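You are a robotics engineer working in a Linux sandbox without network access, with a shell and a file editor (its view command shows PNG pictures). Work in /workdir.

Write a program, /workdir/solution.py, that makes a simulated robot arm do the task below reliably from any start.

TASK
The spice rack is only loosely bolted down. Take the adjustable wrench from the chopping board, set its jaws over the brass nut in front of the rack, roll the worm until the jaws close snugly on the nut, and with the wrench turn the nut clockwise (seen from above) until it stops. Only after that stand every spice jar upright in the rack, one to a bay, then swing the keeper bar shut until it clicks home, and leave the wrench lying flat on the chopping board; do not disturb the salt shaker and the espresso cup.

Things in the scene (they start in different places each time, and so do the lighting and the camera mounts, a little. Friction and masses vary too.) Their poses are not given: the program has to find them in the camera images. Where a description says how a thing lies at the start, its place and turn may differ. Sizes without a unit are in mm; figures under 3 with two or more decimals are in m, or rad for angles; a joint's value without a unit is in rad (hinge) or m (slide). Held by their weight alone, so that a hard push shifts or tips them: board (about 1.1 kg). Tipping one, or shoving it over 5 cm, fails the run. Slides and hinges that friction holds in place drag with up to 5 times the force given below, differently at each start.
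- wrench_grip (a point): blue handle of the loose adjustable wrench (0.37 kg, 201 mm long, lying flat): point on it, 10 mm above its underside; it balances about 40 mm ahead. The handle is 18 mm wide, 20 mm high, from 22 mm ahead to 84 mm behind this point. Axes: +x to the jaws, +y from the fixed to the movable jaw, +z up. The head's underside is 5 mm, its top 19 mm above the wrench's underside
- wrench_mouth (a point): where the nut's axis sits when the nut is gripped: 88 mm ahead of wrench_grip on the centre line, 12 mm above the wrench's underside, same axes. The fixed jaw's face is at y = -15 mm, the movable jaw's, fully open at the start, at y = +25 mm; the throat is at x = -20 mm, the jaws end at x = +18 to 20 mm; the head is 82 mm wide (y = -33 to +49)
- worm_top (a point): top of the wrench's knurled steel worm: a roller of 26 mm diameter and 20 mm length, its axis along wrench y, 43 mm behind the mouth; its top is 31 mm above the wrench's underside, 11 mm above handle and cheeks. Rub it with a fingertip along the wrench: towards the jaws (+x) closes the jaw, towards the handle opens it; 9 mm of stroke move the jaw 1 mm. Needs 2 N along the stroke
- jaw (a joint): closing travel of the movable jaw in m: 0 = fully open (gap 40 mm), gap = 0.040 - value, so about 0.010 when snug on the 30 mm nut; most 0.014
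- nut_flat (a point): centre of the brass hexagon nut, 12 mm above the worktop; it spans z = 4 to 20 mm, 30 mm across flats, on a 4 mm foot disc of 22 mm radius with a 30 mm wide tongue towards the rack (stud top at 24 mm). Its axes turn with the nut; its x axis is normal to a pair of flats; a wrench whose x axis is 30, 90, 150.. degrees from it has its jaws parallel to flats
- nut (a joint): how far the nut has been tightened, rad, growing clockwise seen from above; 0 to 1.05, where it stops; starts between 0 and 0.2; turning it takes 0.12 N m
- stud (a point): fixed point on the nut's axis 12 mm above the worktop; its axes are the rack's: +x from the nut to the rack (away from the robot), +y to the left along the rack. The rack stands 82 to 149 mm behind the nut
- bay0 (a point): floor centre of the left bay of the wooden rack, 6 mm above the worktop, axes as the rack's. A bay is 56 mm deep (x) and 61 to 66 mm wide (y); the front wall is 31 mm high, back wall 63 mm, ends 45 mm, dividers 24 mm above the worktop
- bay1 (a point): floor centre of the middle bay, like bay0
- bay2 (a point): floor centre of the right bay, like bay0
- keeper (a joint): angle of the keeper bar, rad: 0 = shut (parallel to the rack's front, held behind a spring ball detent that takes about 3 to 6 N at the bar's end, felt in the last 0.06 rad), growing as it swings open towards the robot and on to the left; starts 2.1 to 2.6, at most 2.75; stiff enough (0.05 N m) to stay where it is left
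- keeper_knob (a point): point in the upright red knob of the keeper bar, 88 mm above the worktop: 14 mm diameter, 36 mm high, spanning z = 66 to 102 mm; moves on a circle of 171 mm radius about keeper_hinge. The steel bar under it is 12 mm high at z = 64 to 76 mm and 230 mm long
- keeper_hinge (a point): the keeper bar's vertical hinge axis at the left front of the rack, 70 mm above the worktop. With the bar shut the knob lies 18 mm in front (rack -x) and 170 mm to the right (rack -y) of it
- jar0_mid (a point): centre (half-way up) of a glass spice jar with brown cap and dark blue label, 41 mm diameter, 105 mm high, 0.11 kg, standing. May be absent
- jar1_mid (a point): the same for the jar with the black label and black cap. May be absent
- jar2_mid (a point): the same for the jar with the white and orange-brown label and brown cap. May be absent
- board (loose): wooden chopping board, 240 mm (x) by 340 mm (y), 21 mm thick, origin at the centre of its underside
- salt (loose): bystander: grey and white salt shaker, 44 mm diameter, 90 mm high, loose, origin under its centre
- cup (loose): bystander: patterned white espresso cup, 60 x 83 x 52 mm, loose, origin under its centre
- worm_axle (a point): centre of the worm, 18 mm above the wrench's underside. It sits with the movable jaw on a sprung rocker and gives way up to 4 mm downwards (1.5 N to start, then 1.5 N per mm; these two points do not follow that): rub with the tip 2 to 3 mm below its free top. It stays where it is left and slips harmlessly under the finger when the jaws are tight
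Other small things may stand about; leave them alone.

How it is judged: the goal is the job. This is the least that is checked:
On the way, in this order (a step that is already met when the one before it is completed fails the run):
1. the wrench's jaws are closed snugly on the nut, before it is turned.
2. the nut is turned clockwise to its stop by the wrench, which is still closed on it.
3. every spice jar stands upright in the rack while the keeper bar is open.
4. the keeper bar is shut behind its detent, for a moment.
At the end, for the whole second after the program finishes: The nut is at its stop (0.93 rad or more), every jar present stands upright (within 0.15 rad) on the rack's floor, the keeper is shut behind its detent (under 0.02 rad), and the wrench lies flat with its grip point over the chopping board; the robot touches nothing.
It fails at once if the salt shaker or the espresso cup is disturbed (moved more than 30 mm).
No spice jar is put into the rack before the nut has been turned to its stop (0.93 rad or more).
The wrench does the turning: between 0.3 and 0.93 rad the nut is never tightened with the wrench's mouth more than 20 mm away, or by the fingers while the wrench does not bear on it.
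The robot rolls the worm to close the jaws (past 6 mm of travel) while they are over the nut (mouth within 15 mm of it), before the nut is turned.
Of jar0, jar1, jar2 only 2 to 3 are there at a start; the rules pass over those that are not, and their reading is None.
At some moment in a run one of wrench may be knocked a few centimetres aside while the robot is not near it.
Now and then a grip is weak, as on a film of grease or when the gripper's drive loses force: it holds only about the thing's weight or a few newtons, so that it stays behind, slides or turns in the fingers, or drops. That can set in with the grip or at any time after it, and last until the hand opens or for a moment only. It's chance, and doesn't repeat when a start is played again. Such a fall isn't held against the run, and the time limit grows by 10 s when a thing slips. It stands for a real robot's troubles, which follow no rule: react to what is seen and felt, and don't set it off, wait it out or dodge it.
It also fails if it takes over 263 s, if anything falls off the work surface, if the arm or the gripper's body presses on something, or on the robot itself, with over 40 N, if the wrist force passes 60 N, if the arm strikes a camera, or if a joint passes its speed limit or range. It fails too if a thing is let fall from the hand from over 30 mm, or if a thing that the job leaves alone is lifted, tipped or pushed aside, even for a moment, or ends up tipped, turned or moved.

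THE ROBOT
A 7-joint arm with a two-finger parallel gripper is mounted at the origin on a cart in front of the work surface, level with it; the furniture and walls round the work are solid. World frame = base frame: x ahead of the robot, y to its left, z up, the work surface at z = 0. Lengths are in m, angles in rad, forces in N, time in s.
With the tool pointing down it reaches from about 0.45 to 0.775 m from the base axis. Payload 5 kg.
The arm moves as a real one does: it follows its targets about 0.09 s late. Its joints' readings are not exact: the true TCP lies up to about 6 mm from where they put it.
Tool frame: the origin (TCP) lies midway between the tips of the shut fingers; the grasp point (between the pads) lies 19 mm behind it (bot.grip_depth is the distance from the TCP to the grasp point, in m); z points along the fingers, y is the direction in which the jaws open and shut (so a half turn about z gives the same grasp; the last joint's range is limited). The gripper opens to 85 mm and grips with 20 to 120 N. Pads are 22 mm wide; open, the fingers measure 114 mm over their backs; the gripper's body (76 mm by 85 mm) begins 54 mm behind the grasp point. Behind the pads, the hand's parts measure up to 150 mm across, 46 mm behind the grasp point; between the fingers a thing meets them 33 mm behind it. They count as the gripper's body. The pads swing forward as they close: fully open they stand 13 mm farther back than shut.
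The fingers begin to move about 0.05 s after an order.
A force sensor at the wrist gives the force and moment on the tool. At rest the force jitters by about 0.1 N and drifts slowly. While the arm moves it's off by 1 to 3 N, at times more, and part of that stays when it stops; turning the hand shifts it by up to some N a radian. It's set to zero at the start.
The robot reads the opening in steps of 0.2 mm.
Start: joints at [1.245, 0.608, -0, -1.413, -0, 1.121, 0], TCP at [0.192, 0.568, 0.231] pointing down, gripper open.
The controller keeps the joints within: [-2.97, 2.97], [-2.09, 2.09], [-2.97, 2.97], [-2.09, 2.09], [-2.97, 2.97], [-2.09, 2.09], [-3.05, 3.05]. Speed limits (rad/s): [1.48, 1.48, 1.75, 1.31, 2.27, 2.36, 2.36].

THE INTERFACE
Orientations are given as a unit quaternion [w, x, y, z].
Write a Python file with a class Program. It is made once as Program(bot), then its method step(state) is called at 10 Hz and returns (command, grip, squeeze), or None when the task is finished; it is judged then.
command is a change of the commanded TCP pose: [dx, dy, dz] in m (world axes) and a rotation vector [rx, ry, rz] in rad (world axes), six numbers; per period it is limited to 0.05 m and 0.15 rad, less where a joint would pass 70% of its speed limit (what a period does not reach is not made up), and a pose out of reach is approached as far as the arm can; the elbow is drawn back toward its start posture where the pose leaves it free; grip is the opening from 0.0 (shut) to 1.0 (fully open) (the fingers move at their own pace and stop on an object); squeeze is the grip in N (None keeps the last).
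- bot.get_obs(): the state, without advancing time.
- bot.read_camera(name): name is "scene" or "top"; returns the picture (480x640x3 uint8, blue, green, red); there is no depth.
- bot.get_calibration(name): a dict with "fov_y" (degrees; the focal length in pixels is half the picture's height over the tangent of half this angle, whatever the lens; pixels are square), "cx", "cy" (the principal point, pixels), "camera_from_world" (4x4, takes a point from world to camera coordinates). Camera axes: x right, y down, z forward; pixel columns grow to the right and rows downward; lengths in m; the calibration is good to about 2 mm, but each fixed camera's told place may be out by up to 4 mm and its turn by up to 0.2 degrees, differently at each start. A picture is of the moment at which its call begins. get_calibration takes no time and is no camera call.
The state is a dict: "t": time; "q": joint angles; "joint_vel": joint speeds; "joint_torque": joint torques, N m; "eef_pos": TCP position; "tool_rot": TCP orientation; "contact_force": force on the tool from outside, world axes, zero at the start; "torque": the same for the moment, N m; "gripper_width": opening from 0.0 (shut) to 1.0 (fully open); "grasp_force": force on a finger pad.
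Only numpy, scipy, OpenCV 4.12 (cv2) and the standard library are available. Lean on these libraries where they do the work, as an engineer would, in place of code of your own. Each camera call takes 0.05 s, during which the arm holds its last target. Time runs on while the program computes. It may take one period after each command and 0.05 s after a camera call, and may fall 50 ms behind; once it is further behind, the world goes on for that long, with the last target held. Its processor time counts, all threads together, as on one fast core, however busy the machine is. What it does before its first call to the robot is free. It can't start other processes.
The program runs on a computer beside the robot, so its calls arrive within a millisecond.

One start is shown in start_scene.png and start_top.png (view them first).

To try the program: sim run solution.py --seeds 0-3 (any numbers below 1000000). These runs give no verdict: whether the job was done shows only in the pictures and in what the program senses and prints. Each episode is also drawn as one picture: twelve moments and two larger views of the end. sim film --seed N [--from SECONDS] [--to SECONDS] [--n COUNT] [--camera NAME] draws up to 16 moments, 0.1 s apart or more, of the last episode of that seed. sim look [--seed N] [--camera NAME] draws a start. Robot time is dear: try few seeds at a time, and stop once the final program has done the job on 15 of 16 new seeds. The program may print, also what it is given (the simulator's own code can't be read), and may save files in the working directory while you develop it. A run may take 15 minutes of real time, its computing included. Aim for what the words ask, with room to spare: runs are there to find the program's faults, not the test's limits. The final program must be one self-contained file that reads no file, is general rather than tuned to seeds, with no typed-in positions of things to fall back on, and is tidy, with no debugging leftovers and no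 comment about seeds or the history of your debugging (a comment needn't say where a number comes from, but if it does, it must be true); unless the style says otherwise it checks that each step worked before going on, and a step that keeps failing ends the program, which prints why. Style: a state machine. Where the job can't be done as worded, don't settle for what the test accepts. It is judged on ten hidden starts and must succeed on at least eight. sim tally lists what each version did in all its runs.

View /workdir/start_scene.png

View /workdir/start_top.png

```bash
cd /workdir; ls -la; sim --help; sim run --help; sim look --help; sim film --help; nproc; python3 -V
```

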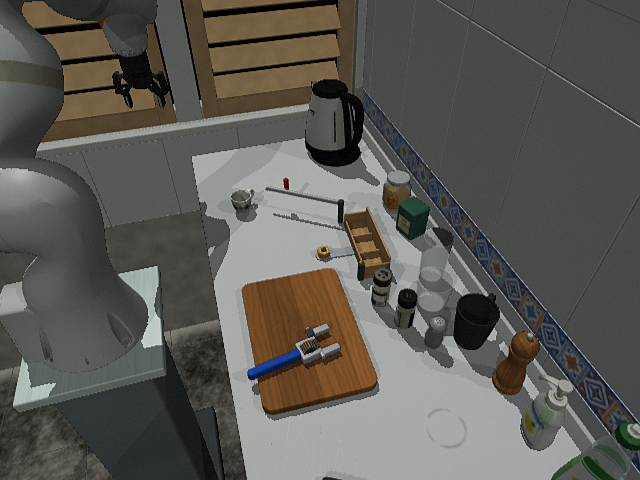

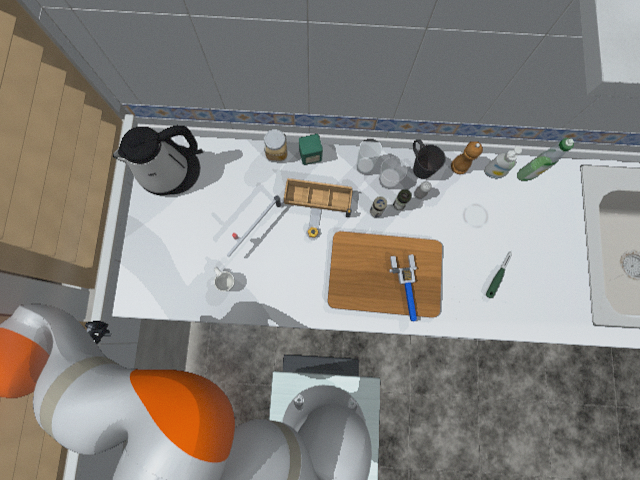

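```text
total 980
drwxr-xr-x  3 agent agent   4096 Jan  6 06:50 .
drwxr-xr-x 23 root  root    4096 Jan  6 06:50 ..
drwxr-xr-x  2 agent agent   4096 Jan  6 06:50 pics
-rw-r--r--  1 agent agent 503011 Jan  1  1970 start_scene.png
-rw-r--r--  1 agent agent 486699 Jan  1  1970 start_top.png
usage: sim [-h] {run,look,film,tally} ...

positional arguments:
  {run,look,film,tally}

options:
  -h, --help            show this help message and exit
usage: sim run [-h] [--seeds SEEDS] [--film] program

positional arguments:
  program

options:
  -h, --help     show this help message and exit
  --seeds SEEDS
  --film
usage: sim look [-h] [--seed SEED] [--camera CAMERA]

options:
  -h, --help       show this help message and exit
  --seed SEED
  --camera CAMERA
usage: sim film [-h] [--seed SEED] [--from START] [--to STOP] [--n N]
                [--camera CAMERA]

options:
  -h, --help       show this help message and exit
  --seed SEED
  --from START
  --to STOP
  --n N
  --camera CAMERA
4
Python 3.13.15
```

```bash
cd /workdir; mkdir -p data; cat > grab.py <<'E'
import numpy as np, cv2, pickle, os, time
class Program:
    def __init__(s,bot):
        s.bot=bot
    def step(s,st):
        b=s.bot
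        d={n:(b.read_camera(n),b.get_calibration(n)) for n in('scene','top')}
        d['top2']=b.read_camera('top')
        d['st']=st
        i=len(os.listdir('/workdir/data'))
        pickle.dump(d,open(f'/workdir/data/s{i:03d}_{os.getpid()}.pkl','wb'))
        print(i,st,d['top'][1],d['scene'][1],b.grip_depth, [a for a in dir(b) if a[0]!='_'])
        return None
E
time sim run grab.py --seeds 0-1; ls data pics; python3 -c "import matplotlib" ; pip list 2>/dev/null
```

```text
seed 0: ran (1.45 s)
  peaks (forces smoothed over 0.04 s; joint_speed as a share of its limit): {'wrist_N': 0.02, 'joint_speed': 0.0}
  printed:
    1 {'t': 0.0, 'q': array([ 1.24499854e+00,  6.07799334e-01,  2.83550848e-06, -1.41319911e+00,
            2.74969505e-08,  1.12059613e+00,  2.77012408e-06]), 'joint_vel': array([-3.33130795e-03, -1.31327861e-03, -2.62932943e-03,  3.61839946e-05,
            1.45345541e-03,  5.07284505e-03,  5.80325964e-04]), 'joint_torque': array([-6.39702406e-03, -5.85158799e+01, -5.03715008e-01,  2.38463140e+01,
           -6.43215316e-01,  4.05540460e-03,  6.27646559e-03]), 'eef_pos': array([0.19203386, 0.56842775, 0.23132182]), 'tool_rot': array([-1.10386659e-07,  8.12423886e-01,  5.83067259e-01, -1.25598059e-06]), 'contact_force': array([0., 0., 0.]), 'torque': array([-0.00446669, -0.00288922, -0.00671861]), 'grasp_force': 0.0, 'gripper_width': 1.0009953161592504} {'fov_y': 56.56285197541308, 'cx': 314.3203811567872, 'cy': 236.96789358096916, 'camera_from_world': array([[-2.70149750e-03, -9.99995567e-01,  1.25196523e-03,
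             6.54341007e-02],
           [-9.76046652e-01,  2.36443494e-03, -2.17548482e-01,
             5.63572100e-01],
           [ 2.17544558e-01, -1.80968315e-03, -9.76048713e-01,
             1.27094438e+00],
           [ 0.00000000e+00,  0.00000000e+00,  0.00000000e+00,
             1.00000000e+00]])} {'fov_y': 54.4005009363177, 'cx': 317.53582928889546, 'cy': 232.75059122036606, 'camera_from_world': array([[ 0.96190669, -0.27240063, -0.02309589, -0.5010441 ],
           [-0.1992705 , -0.6408084 , -0.7413878 ,  0.18903802],
           [ 0.18715446,  0.71774821, -0.67067929,  1.09234135],
           [ 0.        ,  0.        ,  0.        ,  1.        ]])} 0.0187 ['PlanningError', 'get_calibration', 'get_obs', 'grip_depth', 'read_camera']
seed 1: ran (1.45 s)
  peaks (forces smoothed over 0.04 s; joint_speed as a share of its limit): {'wrist_N': 0.02, 'joint_speed': 0.0}
  printed:
    0 {'t': 0.0, 'q': array([ 1.24500032e+00,  6.07800968e-01,  3.49588617e-07, -1.41320088e+00,
            5.31044508e-07,  1.12060084e+00, -7.53209803e-07]), 'joint_vel': array([-2.85017778e-03, -9.13802321e-05,  3.64794818e-03,  2.88252653e-03,
            1.86646080e-03,  2.57540381e-03,  1.52294768e-03]), 'joint_torque': array([-5.48076415e-03, -5.85090620e+01, -5.00437422e-01,  2.38544298e+01,
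           -6.37142068e-01,  6.67393431e-03,  6.16971649e-03]), 'eef_pos': array([0.19203327, 0.56842536, 0.2313202 ]), 'tool_rot': array([ 2.65020657e-06,  8.12422998e-01,  5.83068496e-01, -4.27389961e-06]), 'contact_force': array([0., 0., 0.]), 'torque': array([ 0.00662999, -0.01516911,  0.00448793]), 'grasp_force': 0.0, 'gripper_width': 1.0009953161592504} {'fov_y': 56.56285197541308, 'cx': 314.3203811567872, 'cy': 236.96789358096916, 'camera_from_world': array([[-0.01903621, -0.99980917,  0.00438666,  0.05423304],
           [-0.9809289 ,  0.01782755, -0.19354758,  0.53301851],
           [ 0.19343245, -0.00798741, -0.98108108,  1.28144725],
           [ 0.        ,  0.        ,  0.        ,  1.        ]])} {'fov_y': 54.4005009363177, 'cx': 317.53582928889546, 'cy': 232.75059122036606, 'camera_from_world': array([[ 0.96113028, -0.27609229, -0.00127759, -0.53233054],
           [-0.18591619, -0.64377508, -0.74228621,  0.20093936],
           [ 0.20411701,  0.71367128, -0.67008175,  1.07046536],
           [ 0.        ,  0.        ,  0.        ,  1.        ]])} 0.0187 ['PlanningError', 'get_calibration', 'get_obs', 'grip_depth', 'read_camera']
2 run
data:
s000_876.pkl
s001_875.pkl

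pics:

real	0m6.969s
user	0m0.025s
sys	0m0.008s
Traceback (most recent call last):
  File "<string>", line 1, in <module>
    import matplotlib
ModuleNotFoundError: No module named 'matplotlib'
```

```bash
cd /workdir; mv data/s001_875.pkl data/seed0.pkl; mv data/s000_876.pkl data/seed1.pkl; sed -i 's/^        print.*//' grab.py; for s in $(seq 2 19); do sim run grab.py --seeds $s >/dev/null; mv data/s0*.pkl data/seed$s.pkl; done; ls data pics; python3 -c "
import pickle,cv2,numpy as np
D=[pickle.load(open(f'data/seed{i}.pkl','rb')) for i in range(20)]
for k in range(2):
  ims=[cv2.resize(d['top'][0][110:350,170:530],None,fx=1.5,fy=1.5,interpolation=cv2.INTER_CUBIC) for d in D[k*9:k*9+9]]
  cv2.imwrite(f'm{k}.png',np.vstack([np.hstack(ims[i*3:i*3+3]) for i in range(3)]))
print(np.abs(D[0]['top'][0].astype(int)-D[0]['top2']).mean())
for d in D:
  print([np.round(np.linalg.inv(d[n][1]['camera_from_world'])[:3,3],3) for n in ('top','scene')], d['top'][1]['fov_y'])
"
```

View /workdir/m0.png

View /workdir/m1.png

```text
data:
seed0.pkl
seed1.pkl
seed10.pkl
seed11.pkl
seed12.pkl
seed13.pkl
seed14.pkl
seed15.pkl
seed16.pkl
seed17.pkl
seed18.pkl
seed19.pkl
seed2.pkl
seed3.pkl
seed4.pkl
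seed5.pkl
seed6.pkl
seed7.pkl
seed8.pkl
seed9.pkl

pics:
1.9587152777777779
[array([0.274, 0.066, 1.363]), array([ 0.315, -0.799,  0.861])] 56.56285197541308
[array([0.276, 0.055, 1.36 ]), array([ 0.33 , -0.782,  0.866])] 56.56285197541308
[array([0.261, 0.048, 1.387]), array([ 0.311, -0.801,  0.872])] 56.56285197541308
[array([0.276, 0.048, 1.382]), array([ 0.32 , -0.79 ,  0.876])] 56.56285197541308
[array([0.278, 0.053, 1.358]), array([ 0.327, -0.779,  0.886])] 56.56285197541308
[array([0.252, 0.054, 1.387]), array([ 0.321, -0.773,  0.863])] 56.56285197541308
[array([0.26 , 0.035, 1.386]), array([ 0.332, -0.773,  0.887])] 56.56285197541308
[array([0.278, 0.065, 1.356]), array([ 0.302, -0.794,  0.859])] 56.56285197541308
[array([0.25 , 0.061, 1.377]), array([ 0.299, -0.781,  0.883])] 56.56285197541308
[array([0.248, 0.048, 1.383]), array([ 0.313, -0.768,  0.863])] 56.56285197541308
[array([0.264, 0.051, 1.39 ]), array([ 0.302, -0.78 ,  0.861])] 56.56285197541308
[array([0.254, 0.053, 1.357]), array([ 0.303, -0.776,  0.884])] 56.56285197541308
[array([0.257, 0.046, 1.39 ]), array([ 0.332, -0.786,  0.879])] 56.56285197541308
[array([0.275, 0.039, 1.365]), array([ 0.321, -0.783,  0.864])] 56.56285197541308
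[array([0.252, 0.048, 1.357]), array([ 0.321, -0.785,  0.861])] 56.56285197541308
[array([0.254, 0.039, 1.356]), array([ 0.297, -0.787,  0.86 ])] 56.56285197541308
[array([0.251, 0.049, 1.388]), array([ 0.311, -0.806,  0.881])] 56.56285197541308
[array([0.273, 0.061, 1.355]), array([ 0.322, -0.795,  0.866])] 56.56285197541308
[array([0.246, 0.042, 1.384]), array([ 0.322, -0.787,  0.883])] 56.56285197541308
[array([0.256, 0.044, 1.386]), array([ 0.32 , -0.806,  0.879])] 56.56285197541308
```

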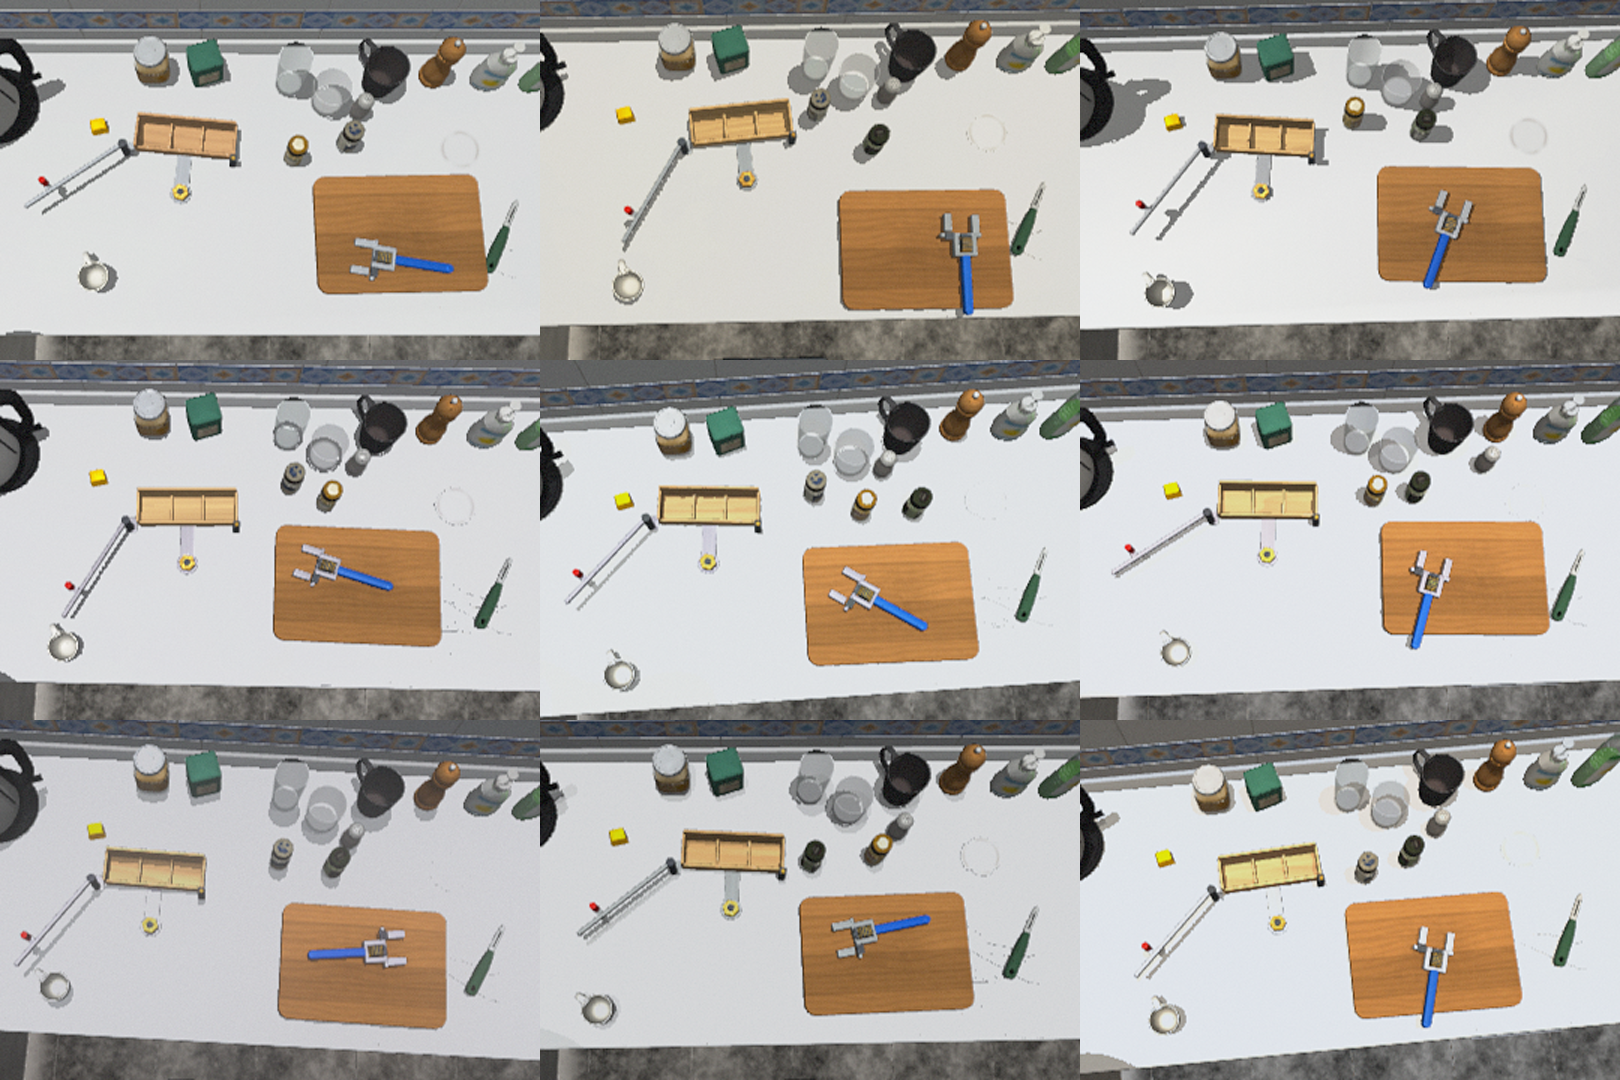

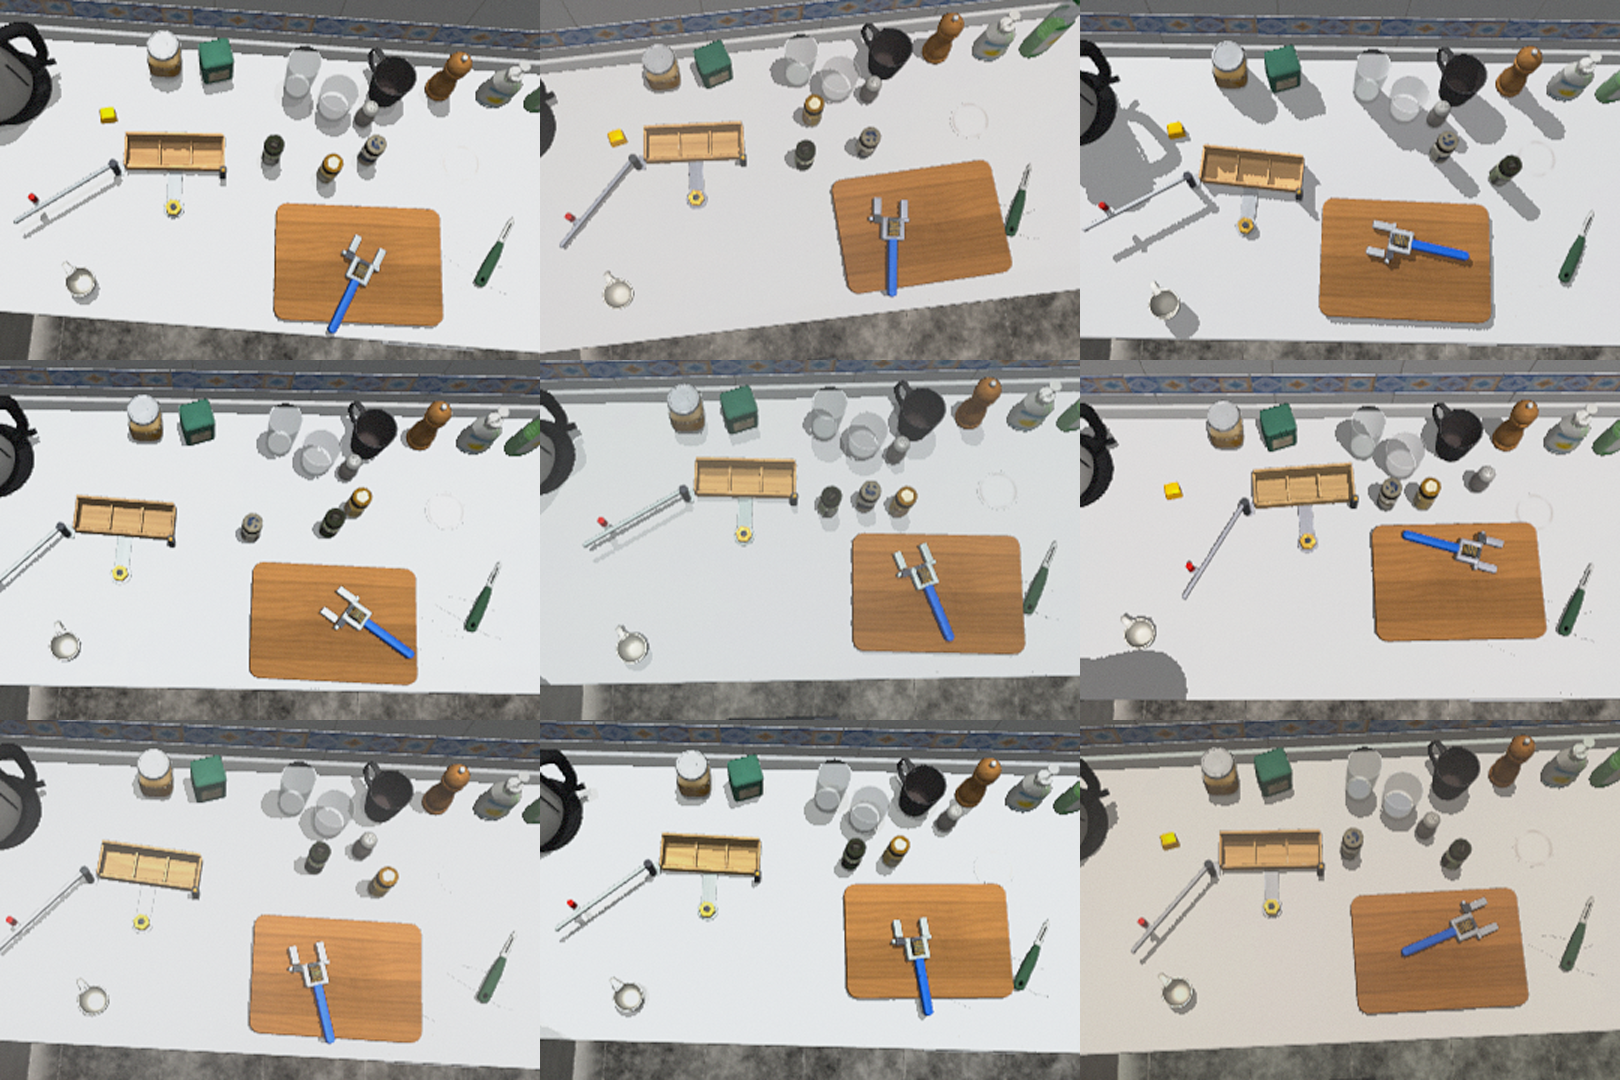

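```bash
cd /workdir; cat > util.py <<'E'
import pickle,cv2,numpy as np
def load(i): return pickle.load(open(f'/workdir/data/seed{i}.pkl','rb'))
class Cam:
    def __init__(s,c):
        s.f=240/np.tan(np.radians(c['fov_y'])/2); s.c=np.array([c['cx'],c['cy']]); s.T=np.array(c['camera_from_world']); s.R=s.T[:3,:3]; s.o=-s.R.T@s.T[:3,3]
    def proj(s,P):
        p=(np.asarray(P)-s.o)@s.R.T; return p[...,:2]/p[...,2:]*s.f+s.c
    def back(s,uv,z):
        d=np.append((np.array(uv)-s.c)/s.f,1)@s.R; return s.o+d*(z-s.o[2])/d[2]
def crop(img,uv,w,h,k,interp=cv2.INTER_CUBIC):
    M=np.array([[k,0,w*k/2-uv[0]*k],[0,k,h*k/2-uv[1]*k]],float)
    return cv2.warpAffine(img,M,(int(w*k),int(h*k)),flags=interp)
E
python3 -c "
from util import *
for s in (4,):
  d=load(s)
  a=crop(d['top'][0],Cam(d['top'][1]).proj([.62,-.03,0]),260,160,6)
  b=crop(d['scene'][0],Cam(d['scene'][1]).proj([.62,-.03,0.03]),260,230,6)
  cv2.imwrite('a.png',a);cv2.imwrite('b.png',b)
"
```

View /workdir/a.png

View /workdir/b.png

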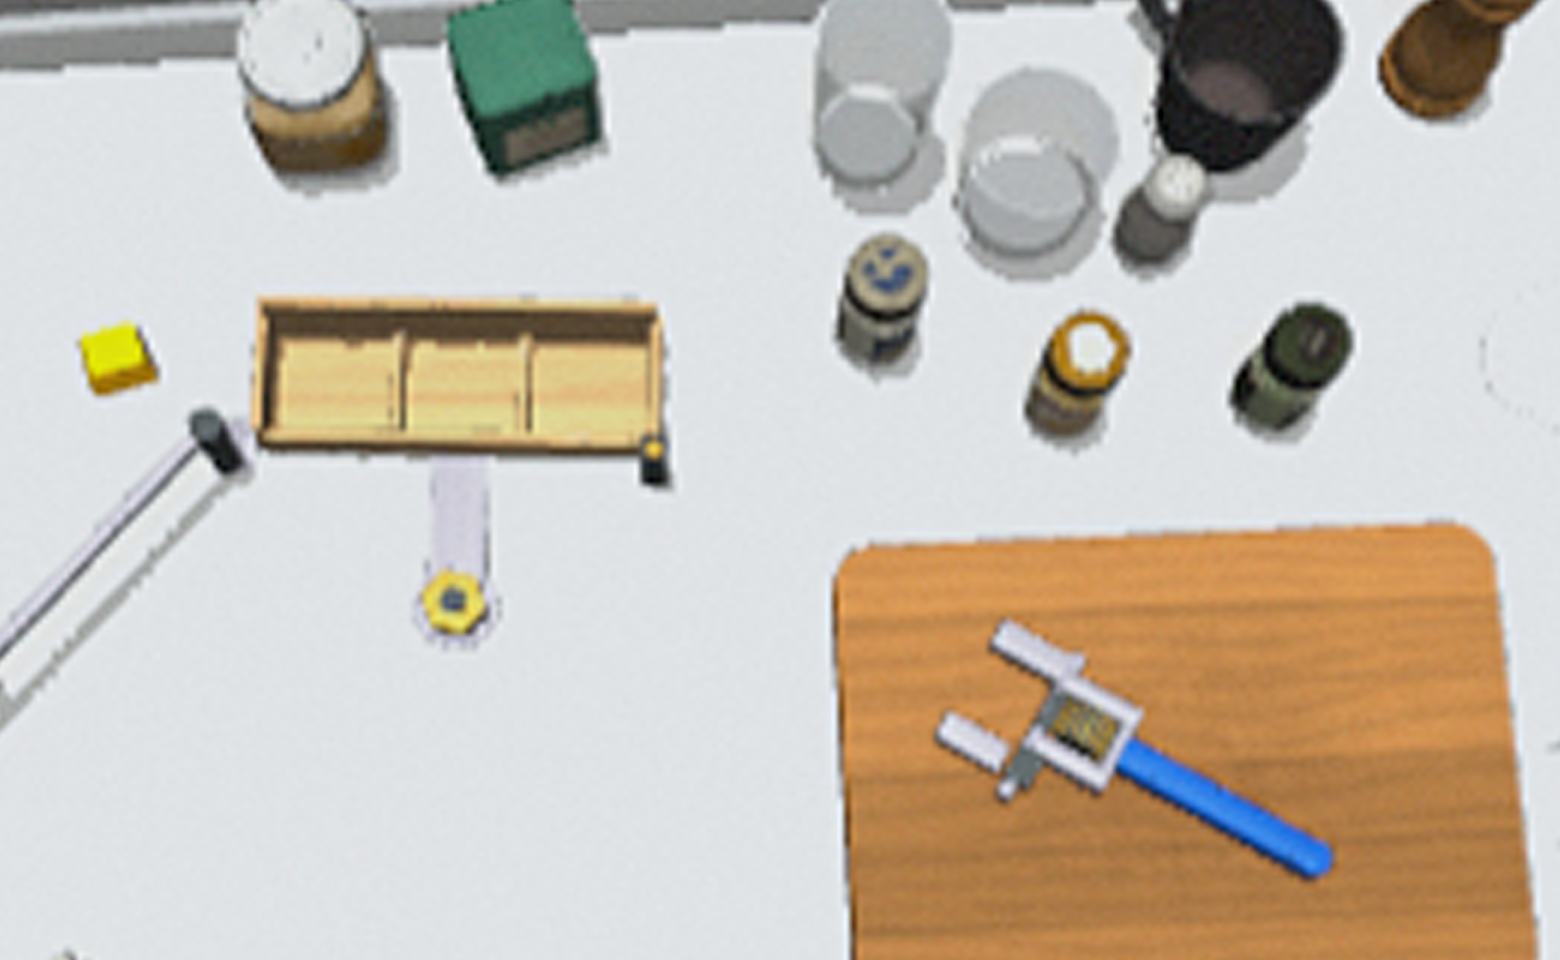

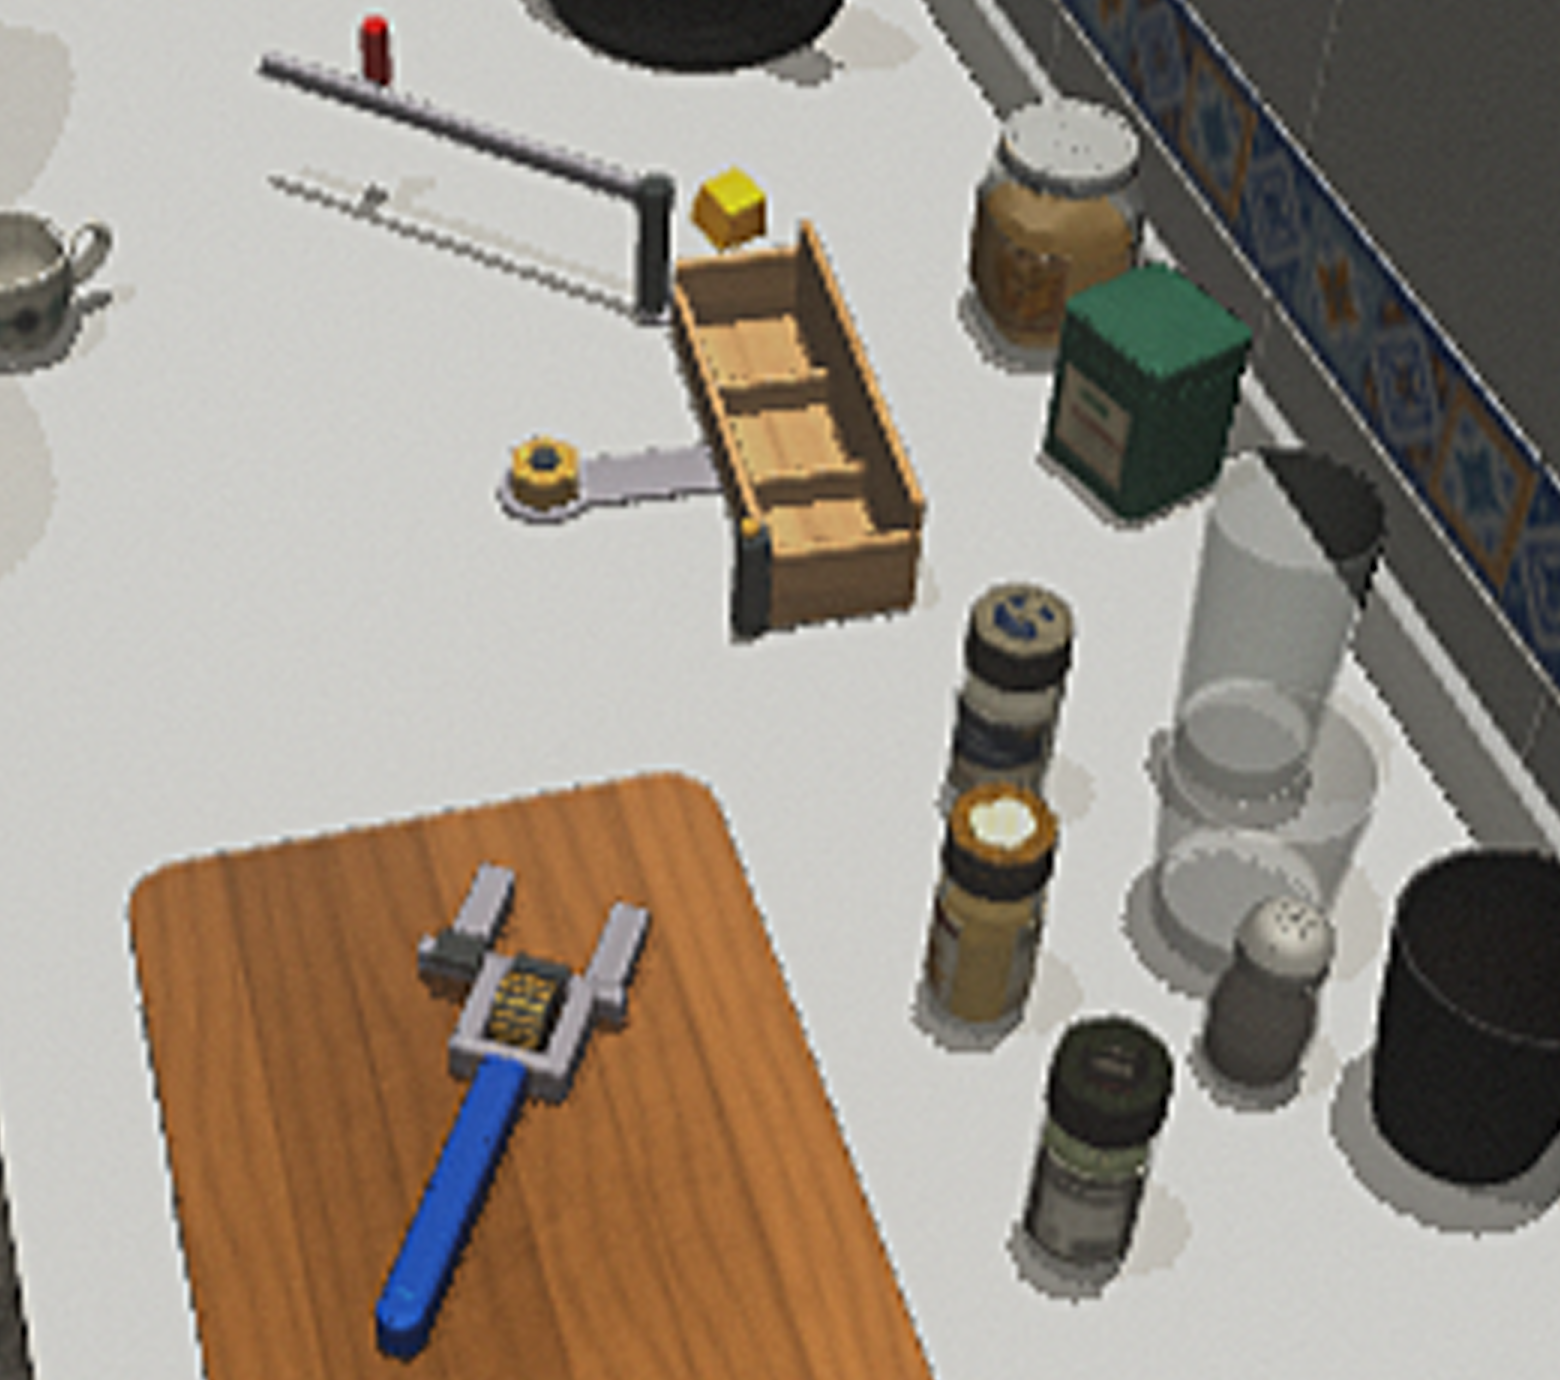

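```bash
cd /workdir; cat > t1.py <<'E'
from util import *
# straightness of the worktop's front edge
for s in (0,3,4,6):
    d=load(s)
    g=cv2.cvtColor(d['top'][0],cv2.COLOR_BGR2GRAY).astype(float); c=Cam(d['top'][1])
    pts=[]
    for u in range(190,635,3):
        col=g[300:380,u]; dd=col[:-2]-col[2:]; k=np.argmax(dd)
        w=np.clip(dd[max(k-2,0):k+3],0,None); pts.append((u,301+(np.arange(max(k-2,0),k+3)[:len(w)]*w).sum()/w.sum()))
    p=np.array(pts); ok=np.ones(len(p),bool)
    for it in range(8):
        co=np.polyfit(p[ok,0]-320,p[ok,1],2); r=p[:,1]-np.polyval(co,p[:,0]-320); ok=abs(r)<max(.8,2*r[ok].std())
    print('top',co,r[ok].std(),ok.sum(),[c.back(q,0).round(4) for q in p[ok][[0,len(p[ok])//2,-1]]])
    g=cv2.cvtColor(d['scene'][0],cv2.COLOR_BGR2GRAY).astype(float); c=Cam(d['scene'][1])
    pts=[]
    for v in range(180,478,2):
        row=g[v,170:290]; dd=row[2:]-row[:-2]; k=np.argmax(dd)
        w=np.clip(dd[max(k-2,0):k+3],0,None); pts.append((171+(np.arange(max(k-2,0),k+3)[:len(w)]*w).sum()/w.sum(),v))
    p=np.array(pts); ok=np.ones(len(p),bool)
    for it in range(8):
        co=np.polyfit(p[ok,1]-240,p[ok,0],2); r=p[:,0]-np.polyval(co,p[:,1]-240); ok=abs(r)<max(.8,2*r[ok].std())
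    print('scene',co,r[ok].std(),ok.sum(),[c.back(q,0).round(4) for q in p[ok][[0,len(p[ok])//2,-1]]])
def ortho(img,c,ctr,z,half,res,yaw=0):
    n=[int(2*h/res) for h in half]
    a=(half[0]-(np.arange(n[0])+.5)*res)[:,None]+np.zeros(n); b=(half[1]-(np.arange(n[1])+.5)*res)[None,:]+np.zeros(n)
    P=np.stack([ctr[0]+a*np.cos(yaw)-b*np.sin(yaw),ctr[1]+a*np.sin(yaw)+b*np.cos(yaw),z+0*a],-1)
    uv=c.proj(P).astype(np.float32); return cv2.remap(img,uv[...,0],uv[...,1],cv2.INTER_CUBIC)
rows=[]
for s in range(20):
    d=load(s); c=Cam(d['top'][1]); im=d['top'][0]; h=cv2.cvtColor(im,cv2.COLOR_BGR2HSV)
    m=cv2.inRange(h,(18,90,120),(35,255,255)); n,l,st,ce=cv2.connectedComponentsWithStats(m)
    for i in range(1,n):
        p=c.back(ce[i],.02)
        if st[i,4]>30 and st[i,2]<16 and st[i,3]<16 and .45<p[0]<.62 and -.1<p[1]<.2:
            print(s,p.round(3)); rows.append(np.vstack([ortho(d[k][0],Cam(d[k][1]),p,.02,(.03,.03),.0004) for k in('top','scene')]));break
while len(rows)<20: rows.append(rows[0]*0)
cv2.imwrite('a.png',np.vstack([np.hstack(rows[:10]),np.hstack(rows[10:])]))
E
python3 t1.py
```

View /workdir/a.png

```text
top [ 2.09936369e-06 -1.30217415e-04  3.32947542e+02] 0.07199922855199568 145 [array([0.2854, 0.4091, 0.    ]), array([ 0.2833, -0.2452,  0.    ]), array([ 0.2808, -0.8911,  0.    ])]
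scene [1.36062456e-06 1.71176686e-01 2.14910885e+02] 0.17100256087034416 141 [array([0.282 , 0.4133, 0.    ]), array([ 0.2798, -0.1499,  0.    ]), array([ 0.2791, -0.4561,  0.    ])]
top [1.11755896e-06 1.78104929e-02 3.26554876e+02] 0.2505662025426392 139 [array([0.2811, 0.4263, 0.    ]), array([ 0.2829, -0.2939,  0.    ]), array([ 0.2826, -0.9207,  0.    ])]
scene [4.57015704e-06 1.15649855e-01 2.13329695e+02] 0.19404594682109028 138 [array([ 0.2832,  0.4511, -0.    ]), array([ 0.2814, -0.1493,  0.    ]), array([ 0.2821, -0.4439,  0.    ])]
top [-1.26036443e-06 -6.69187346e-02  3.37372334e+02] 0.21705308120126338 149 [array([0.2782, 0.4308, 0.    ]), array([ 0.2757, -0.2294,  0.    ]), array([ 0.2731, -0.8951,  0.    ])]
scene [2.13463900e-06 1.48686037e-01 2.05607513e+02] 0.1949451590437924 146 [array([0.2759, 0.4414, 0.    ]), array([ 0.2777, -0.139 , -0.    ]), array([ 0.2777, -0.4529,  0.    ])]
top [1.07916595e-06 5.54356162e-02 3.24803612e+02] 0.19614971376993484 147 [array([0.2806, 0.3897, 0.    ]), array([ 0.2827, -0.2794,  0.    ]), array([ 0.2839, -0.9451,  0.    ])]
scene [9.48343960e-07 1.64957021e-01 2.05832221e+02] 0.1726909380672799 143 [array([0.2814, 0.5065, 0.    ]), array([ 0.2833, -0.1096,  0.    ]), array([ 0.2831, -0.4269,  0.    ])]
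0 [0.571 0.14  0.02 ]
1 [0.566 0.065 0.02 ]
2 [0.558 0.127 0.02 ]
3 [0.528 0.115 0.02 ]
4 [0.562 0.143 0.02 ]
5 [0.558 0.112 0.02 ]
6 [0.512 0.181 0.02 ]
7 [0.557 0.082 0.02 ]
8 [0.545 0.084 0.02 ]
9 [0.523 0.155 0.02 ]
10 [0.559 0.159 0.02 ]
11 [0.502 0.158 0.02 ]
13 [0.58  0.085 0.02 ]
14 [0.597 0.034 0.02 ]
16 [0.553 0.159 0.02 ]
17 [0.555 0.106 0.02 ]
19 [0.566 0.043 0.02 ]
```

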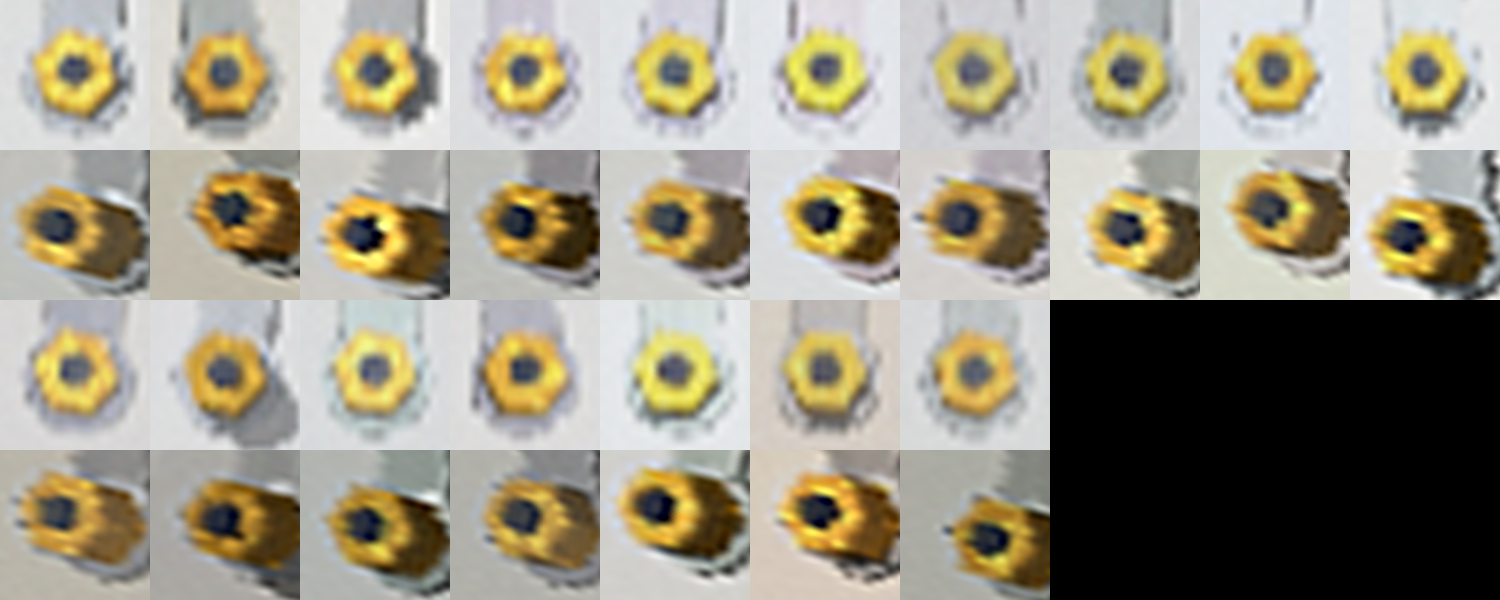

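```bash
cd /workdir; cat > t2.py <<'E'
from util import *
def ortho(img,c,ctr,z,half,res,yaw=0):
    n=[int(2*h/res) for h in half]
    a=(half[0]-(np.arange(n[0])+.5)*res)[:,None]+np.zeros(n); b=(half[1]-(np.arange(n[1])+.5)*res)[None,:]+np.zeros(n)
    P=np.stack([ctr[0]+a*np.cos(yaw)-b*np.sin(yaw),ctr[1]+a*np.sin(yaw)+b*np.cos(yaw),z+0*a],-1)
    uv=c.proj(P).astype(np.float32); return cv2.remap(img,uv[...,0],uv[...,1],cv2.INTER_CUBIC)
def grid(im,half,res):
    im=im.copy()
    for k in range(-30,31):
        y=int((half[0]-k*.01)/res); x=int((half[1]-k*.01)/res)
        cv2.line(im,(0,y),(12 if k%5 else 30,y),(0,0,255),1); cv2.line(im,(x,0),(x,12 if k%5 else 30),(0,0,255),1)
    return im
if __name__=='__main__':
  acc=[];accs=[]
  for s in range(20):
    d=load(s); c=Cam(d['top'][1]); im=d['top'][0]; h=cv2.cvtColor(im,cv2.COLOR_BGR2HSV)
    m=cv2.inRange(h,(95,130,60),(125,255,255)); n,l,st,ce=cv2.connectedComponentsWithStats(m)
    i=1+np.argmax(st[1:,4]*(ce[1:,1]>180)); v,u=np.nonzero(l==i); P=np.array([c.back(q,.038) for q in zip(u,v)])[:,:2]
    m0=P.mean(0); ax=np.linalg.svd(P-m0,full_matrices=False)[2][0]
    if ax[0]<-.4 or (abs(ax[0])<.4 and 0): ax=-ax
    o=[ortho(im,c,m0+sg*ax*.031,.04,(.125,.06),.00025,np.arctan2(sg*ax[1],sg*ax[0])) for sg in(1,-1)]
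    sc=[(cv2.cvtColor(x[150:450,120:360],cv2.COLOR_BGR2HSV)[...,1]<50).mean()*(cv2.cvtColor(x[150:450,120:360],cv2.COLOR_BGR2HSV)[...,1]<50).mean()*x[150:450,120:360].std() for x in o]
    k=np.argmax([np.abs(cv2.Laplacian(cv2.GaussianBlur(x[270:370,190:290].astype(float),(0,0),4),cv2.CV_64F)).mean() for x in o])
    acc.append(o[k].astype(float)); print(s,m0.round(3),np.degrees(np.arctan2(*(ax*(1,-1)[k])[::-1])).round())
  cv2.imwrite('a.png',np.hstack([grid(np.median(acc,0).astype(np.uint8),(.125,.06),.00025),acc[1].astype(np.uint8),acc[4].astype(np.uint8)]))
E
python3 t2.py
```

View /workdir/a.png

```text
0 [ 0.419 -0.346] 80.0
1 [ 0.341 -0.364] -1.0
2 [ 0.401 -0.225] -23.0
3 [ 0.499 -0.248] 73.0
4 [ 0.427 -0.233] 56.0
5 [ 0.408 -0.198] -19.0
6 [ 0.472 -0.206] -84.0
7 [ 0.516 -0.263] 101.0
8 [ 0.36  -0.205] -16.0
9 [ 0.346 -0.2  ] -23.0
10 [ 0.367 -0.222] -9.0
11 [ 0.455 -0.231] 78.0
12 [ 0.382 -0.305] 54.0
13 [ 0.408 -0.3  ] 19.0
14 [ 0.591 -0.217] -105.0
15 [ 0.363 -0.161] 14.0
16 [ 0.402 -0.286] 8.0
17 [ 0.466 -0.204] -70.0
18 [ 0.348 -0.319] 10.0
19 [ 0.377 -0.158] -6.0
```

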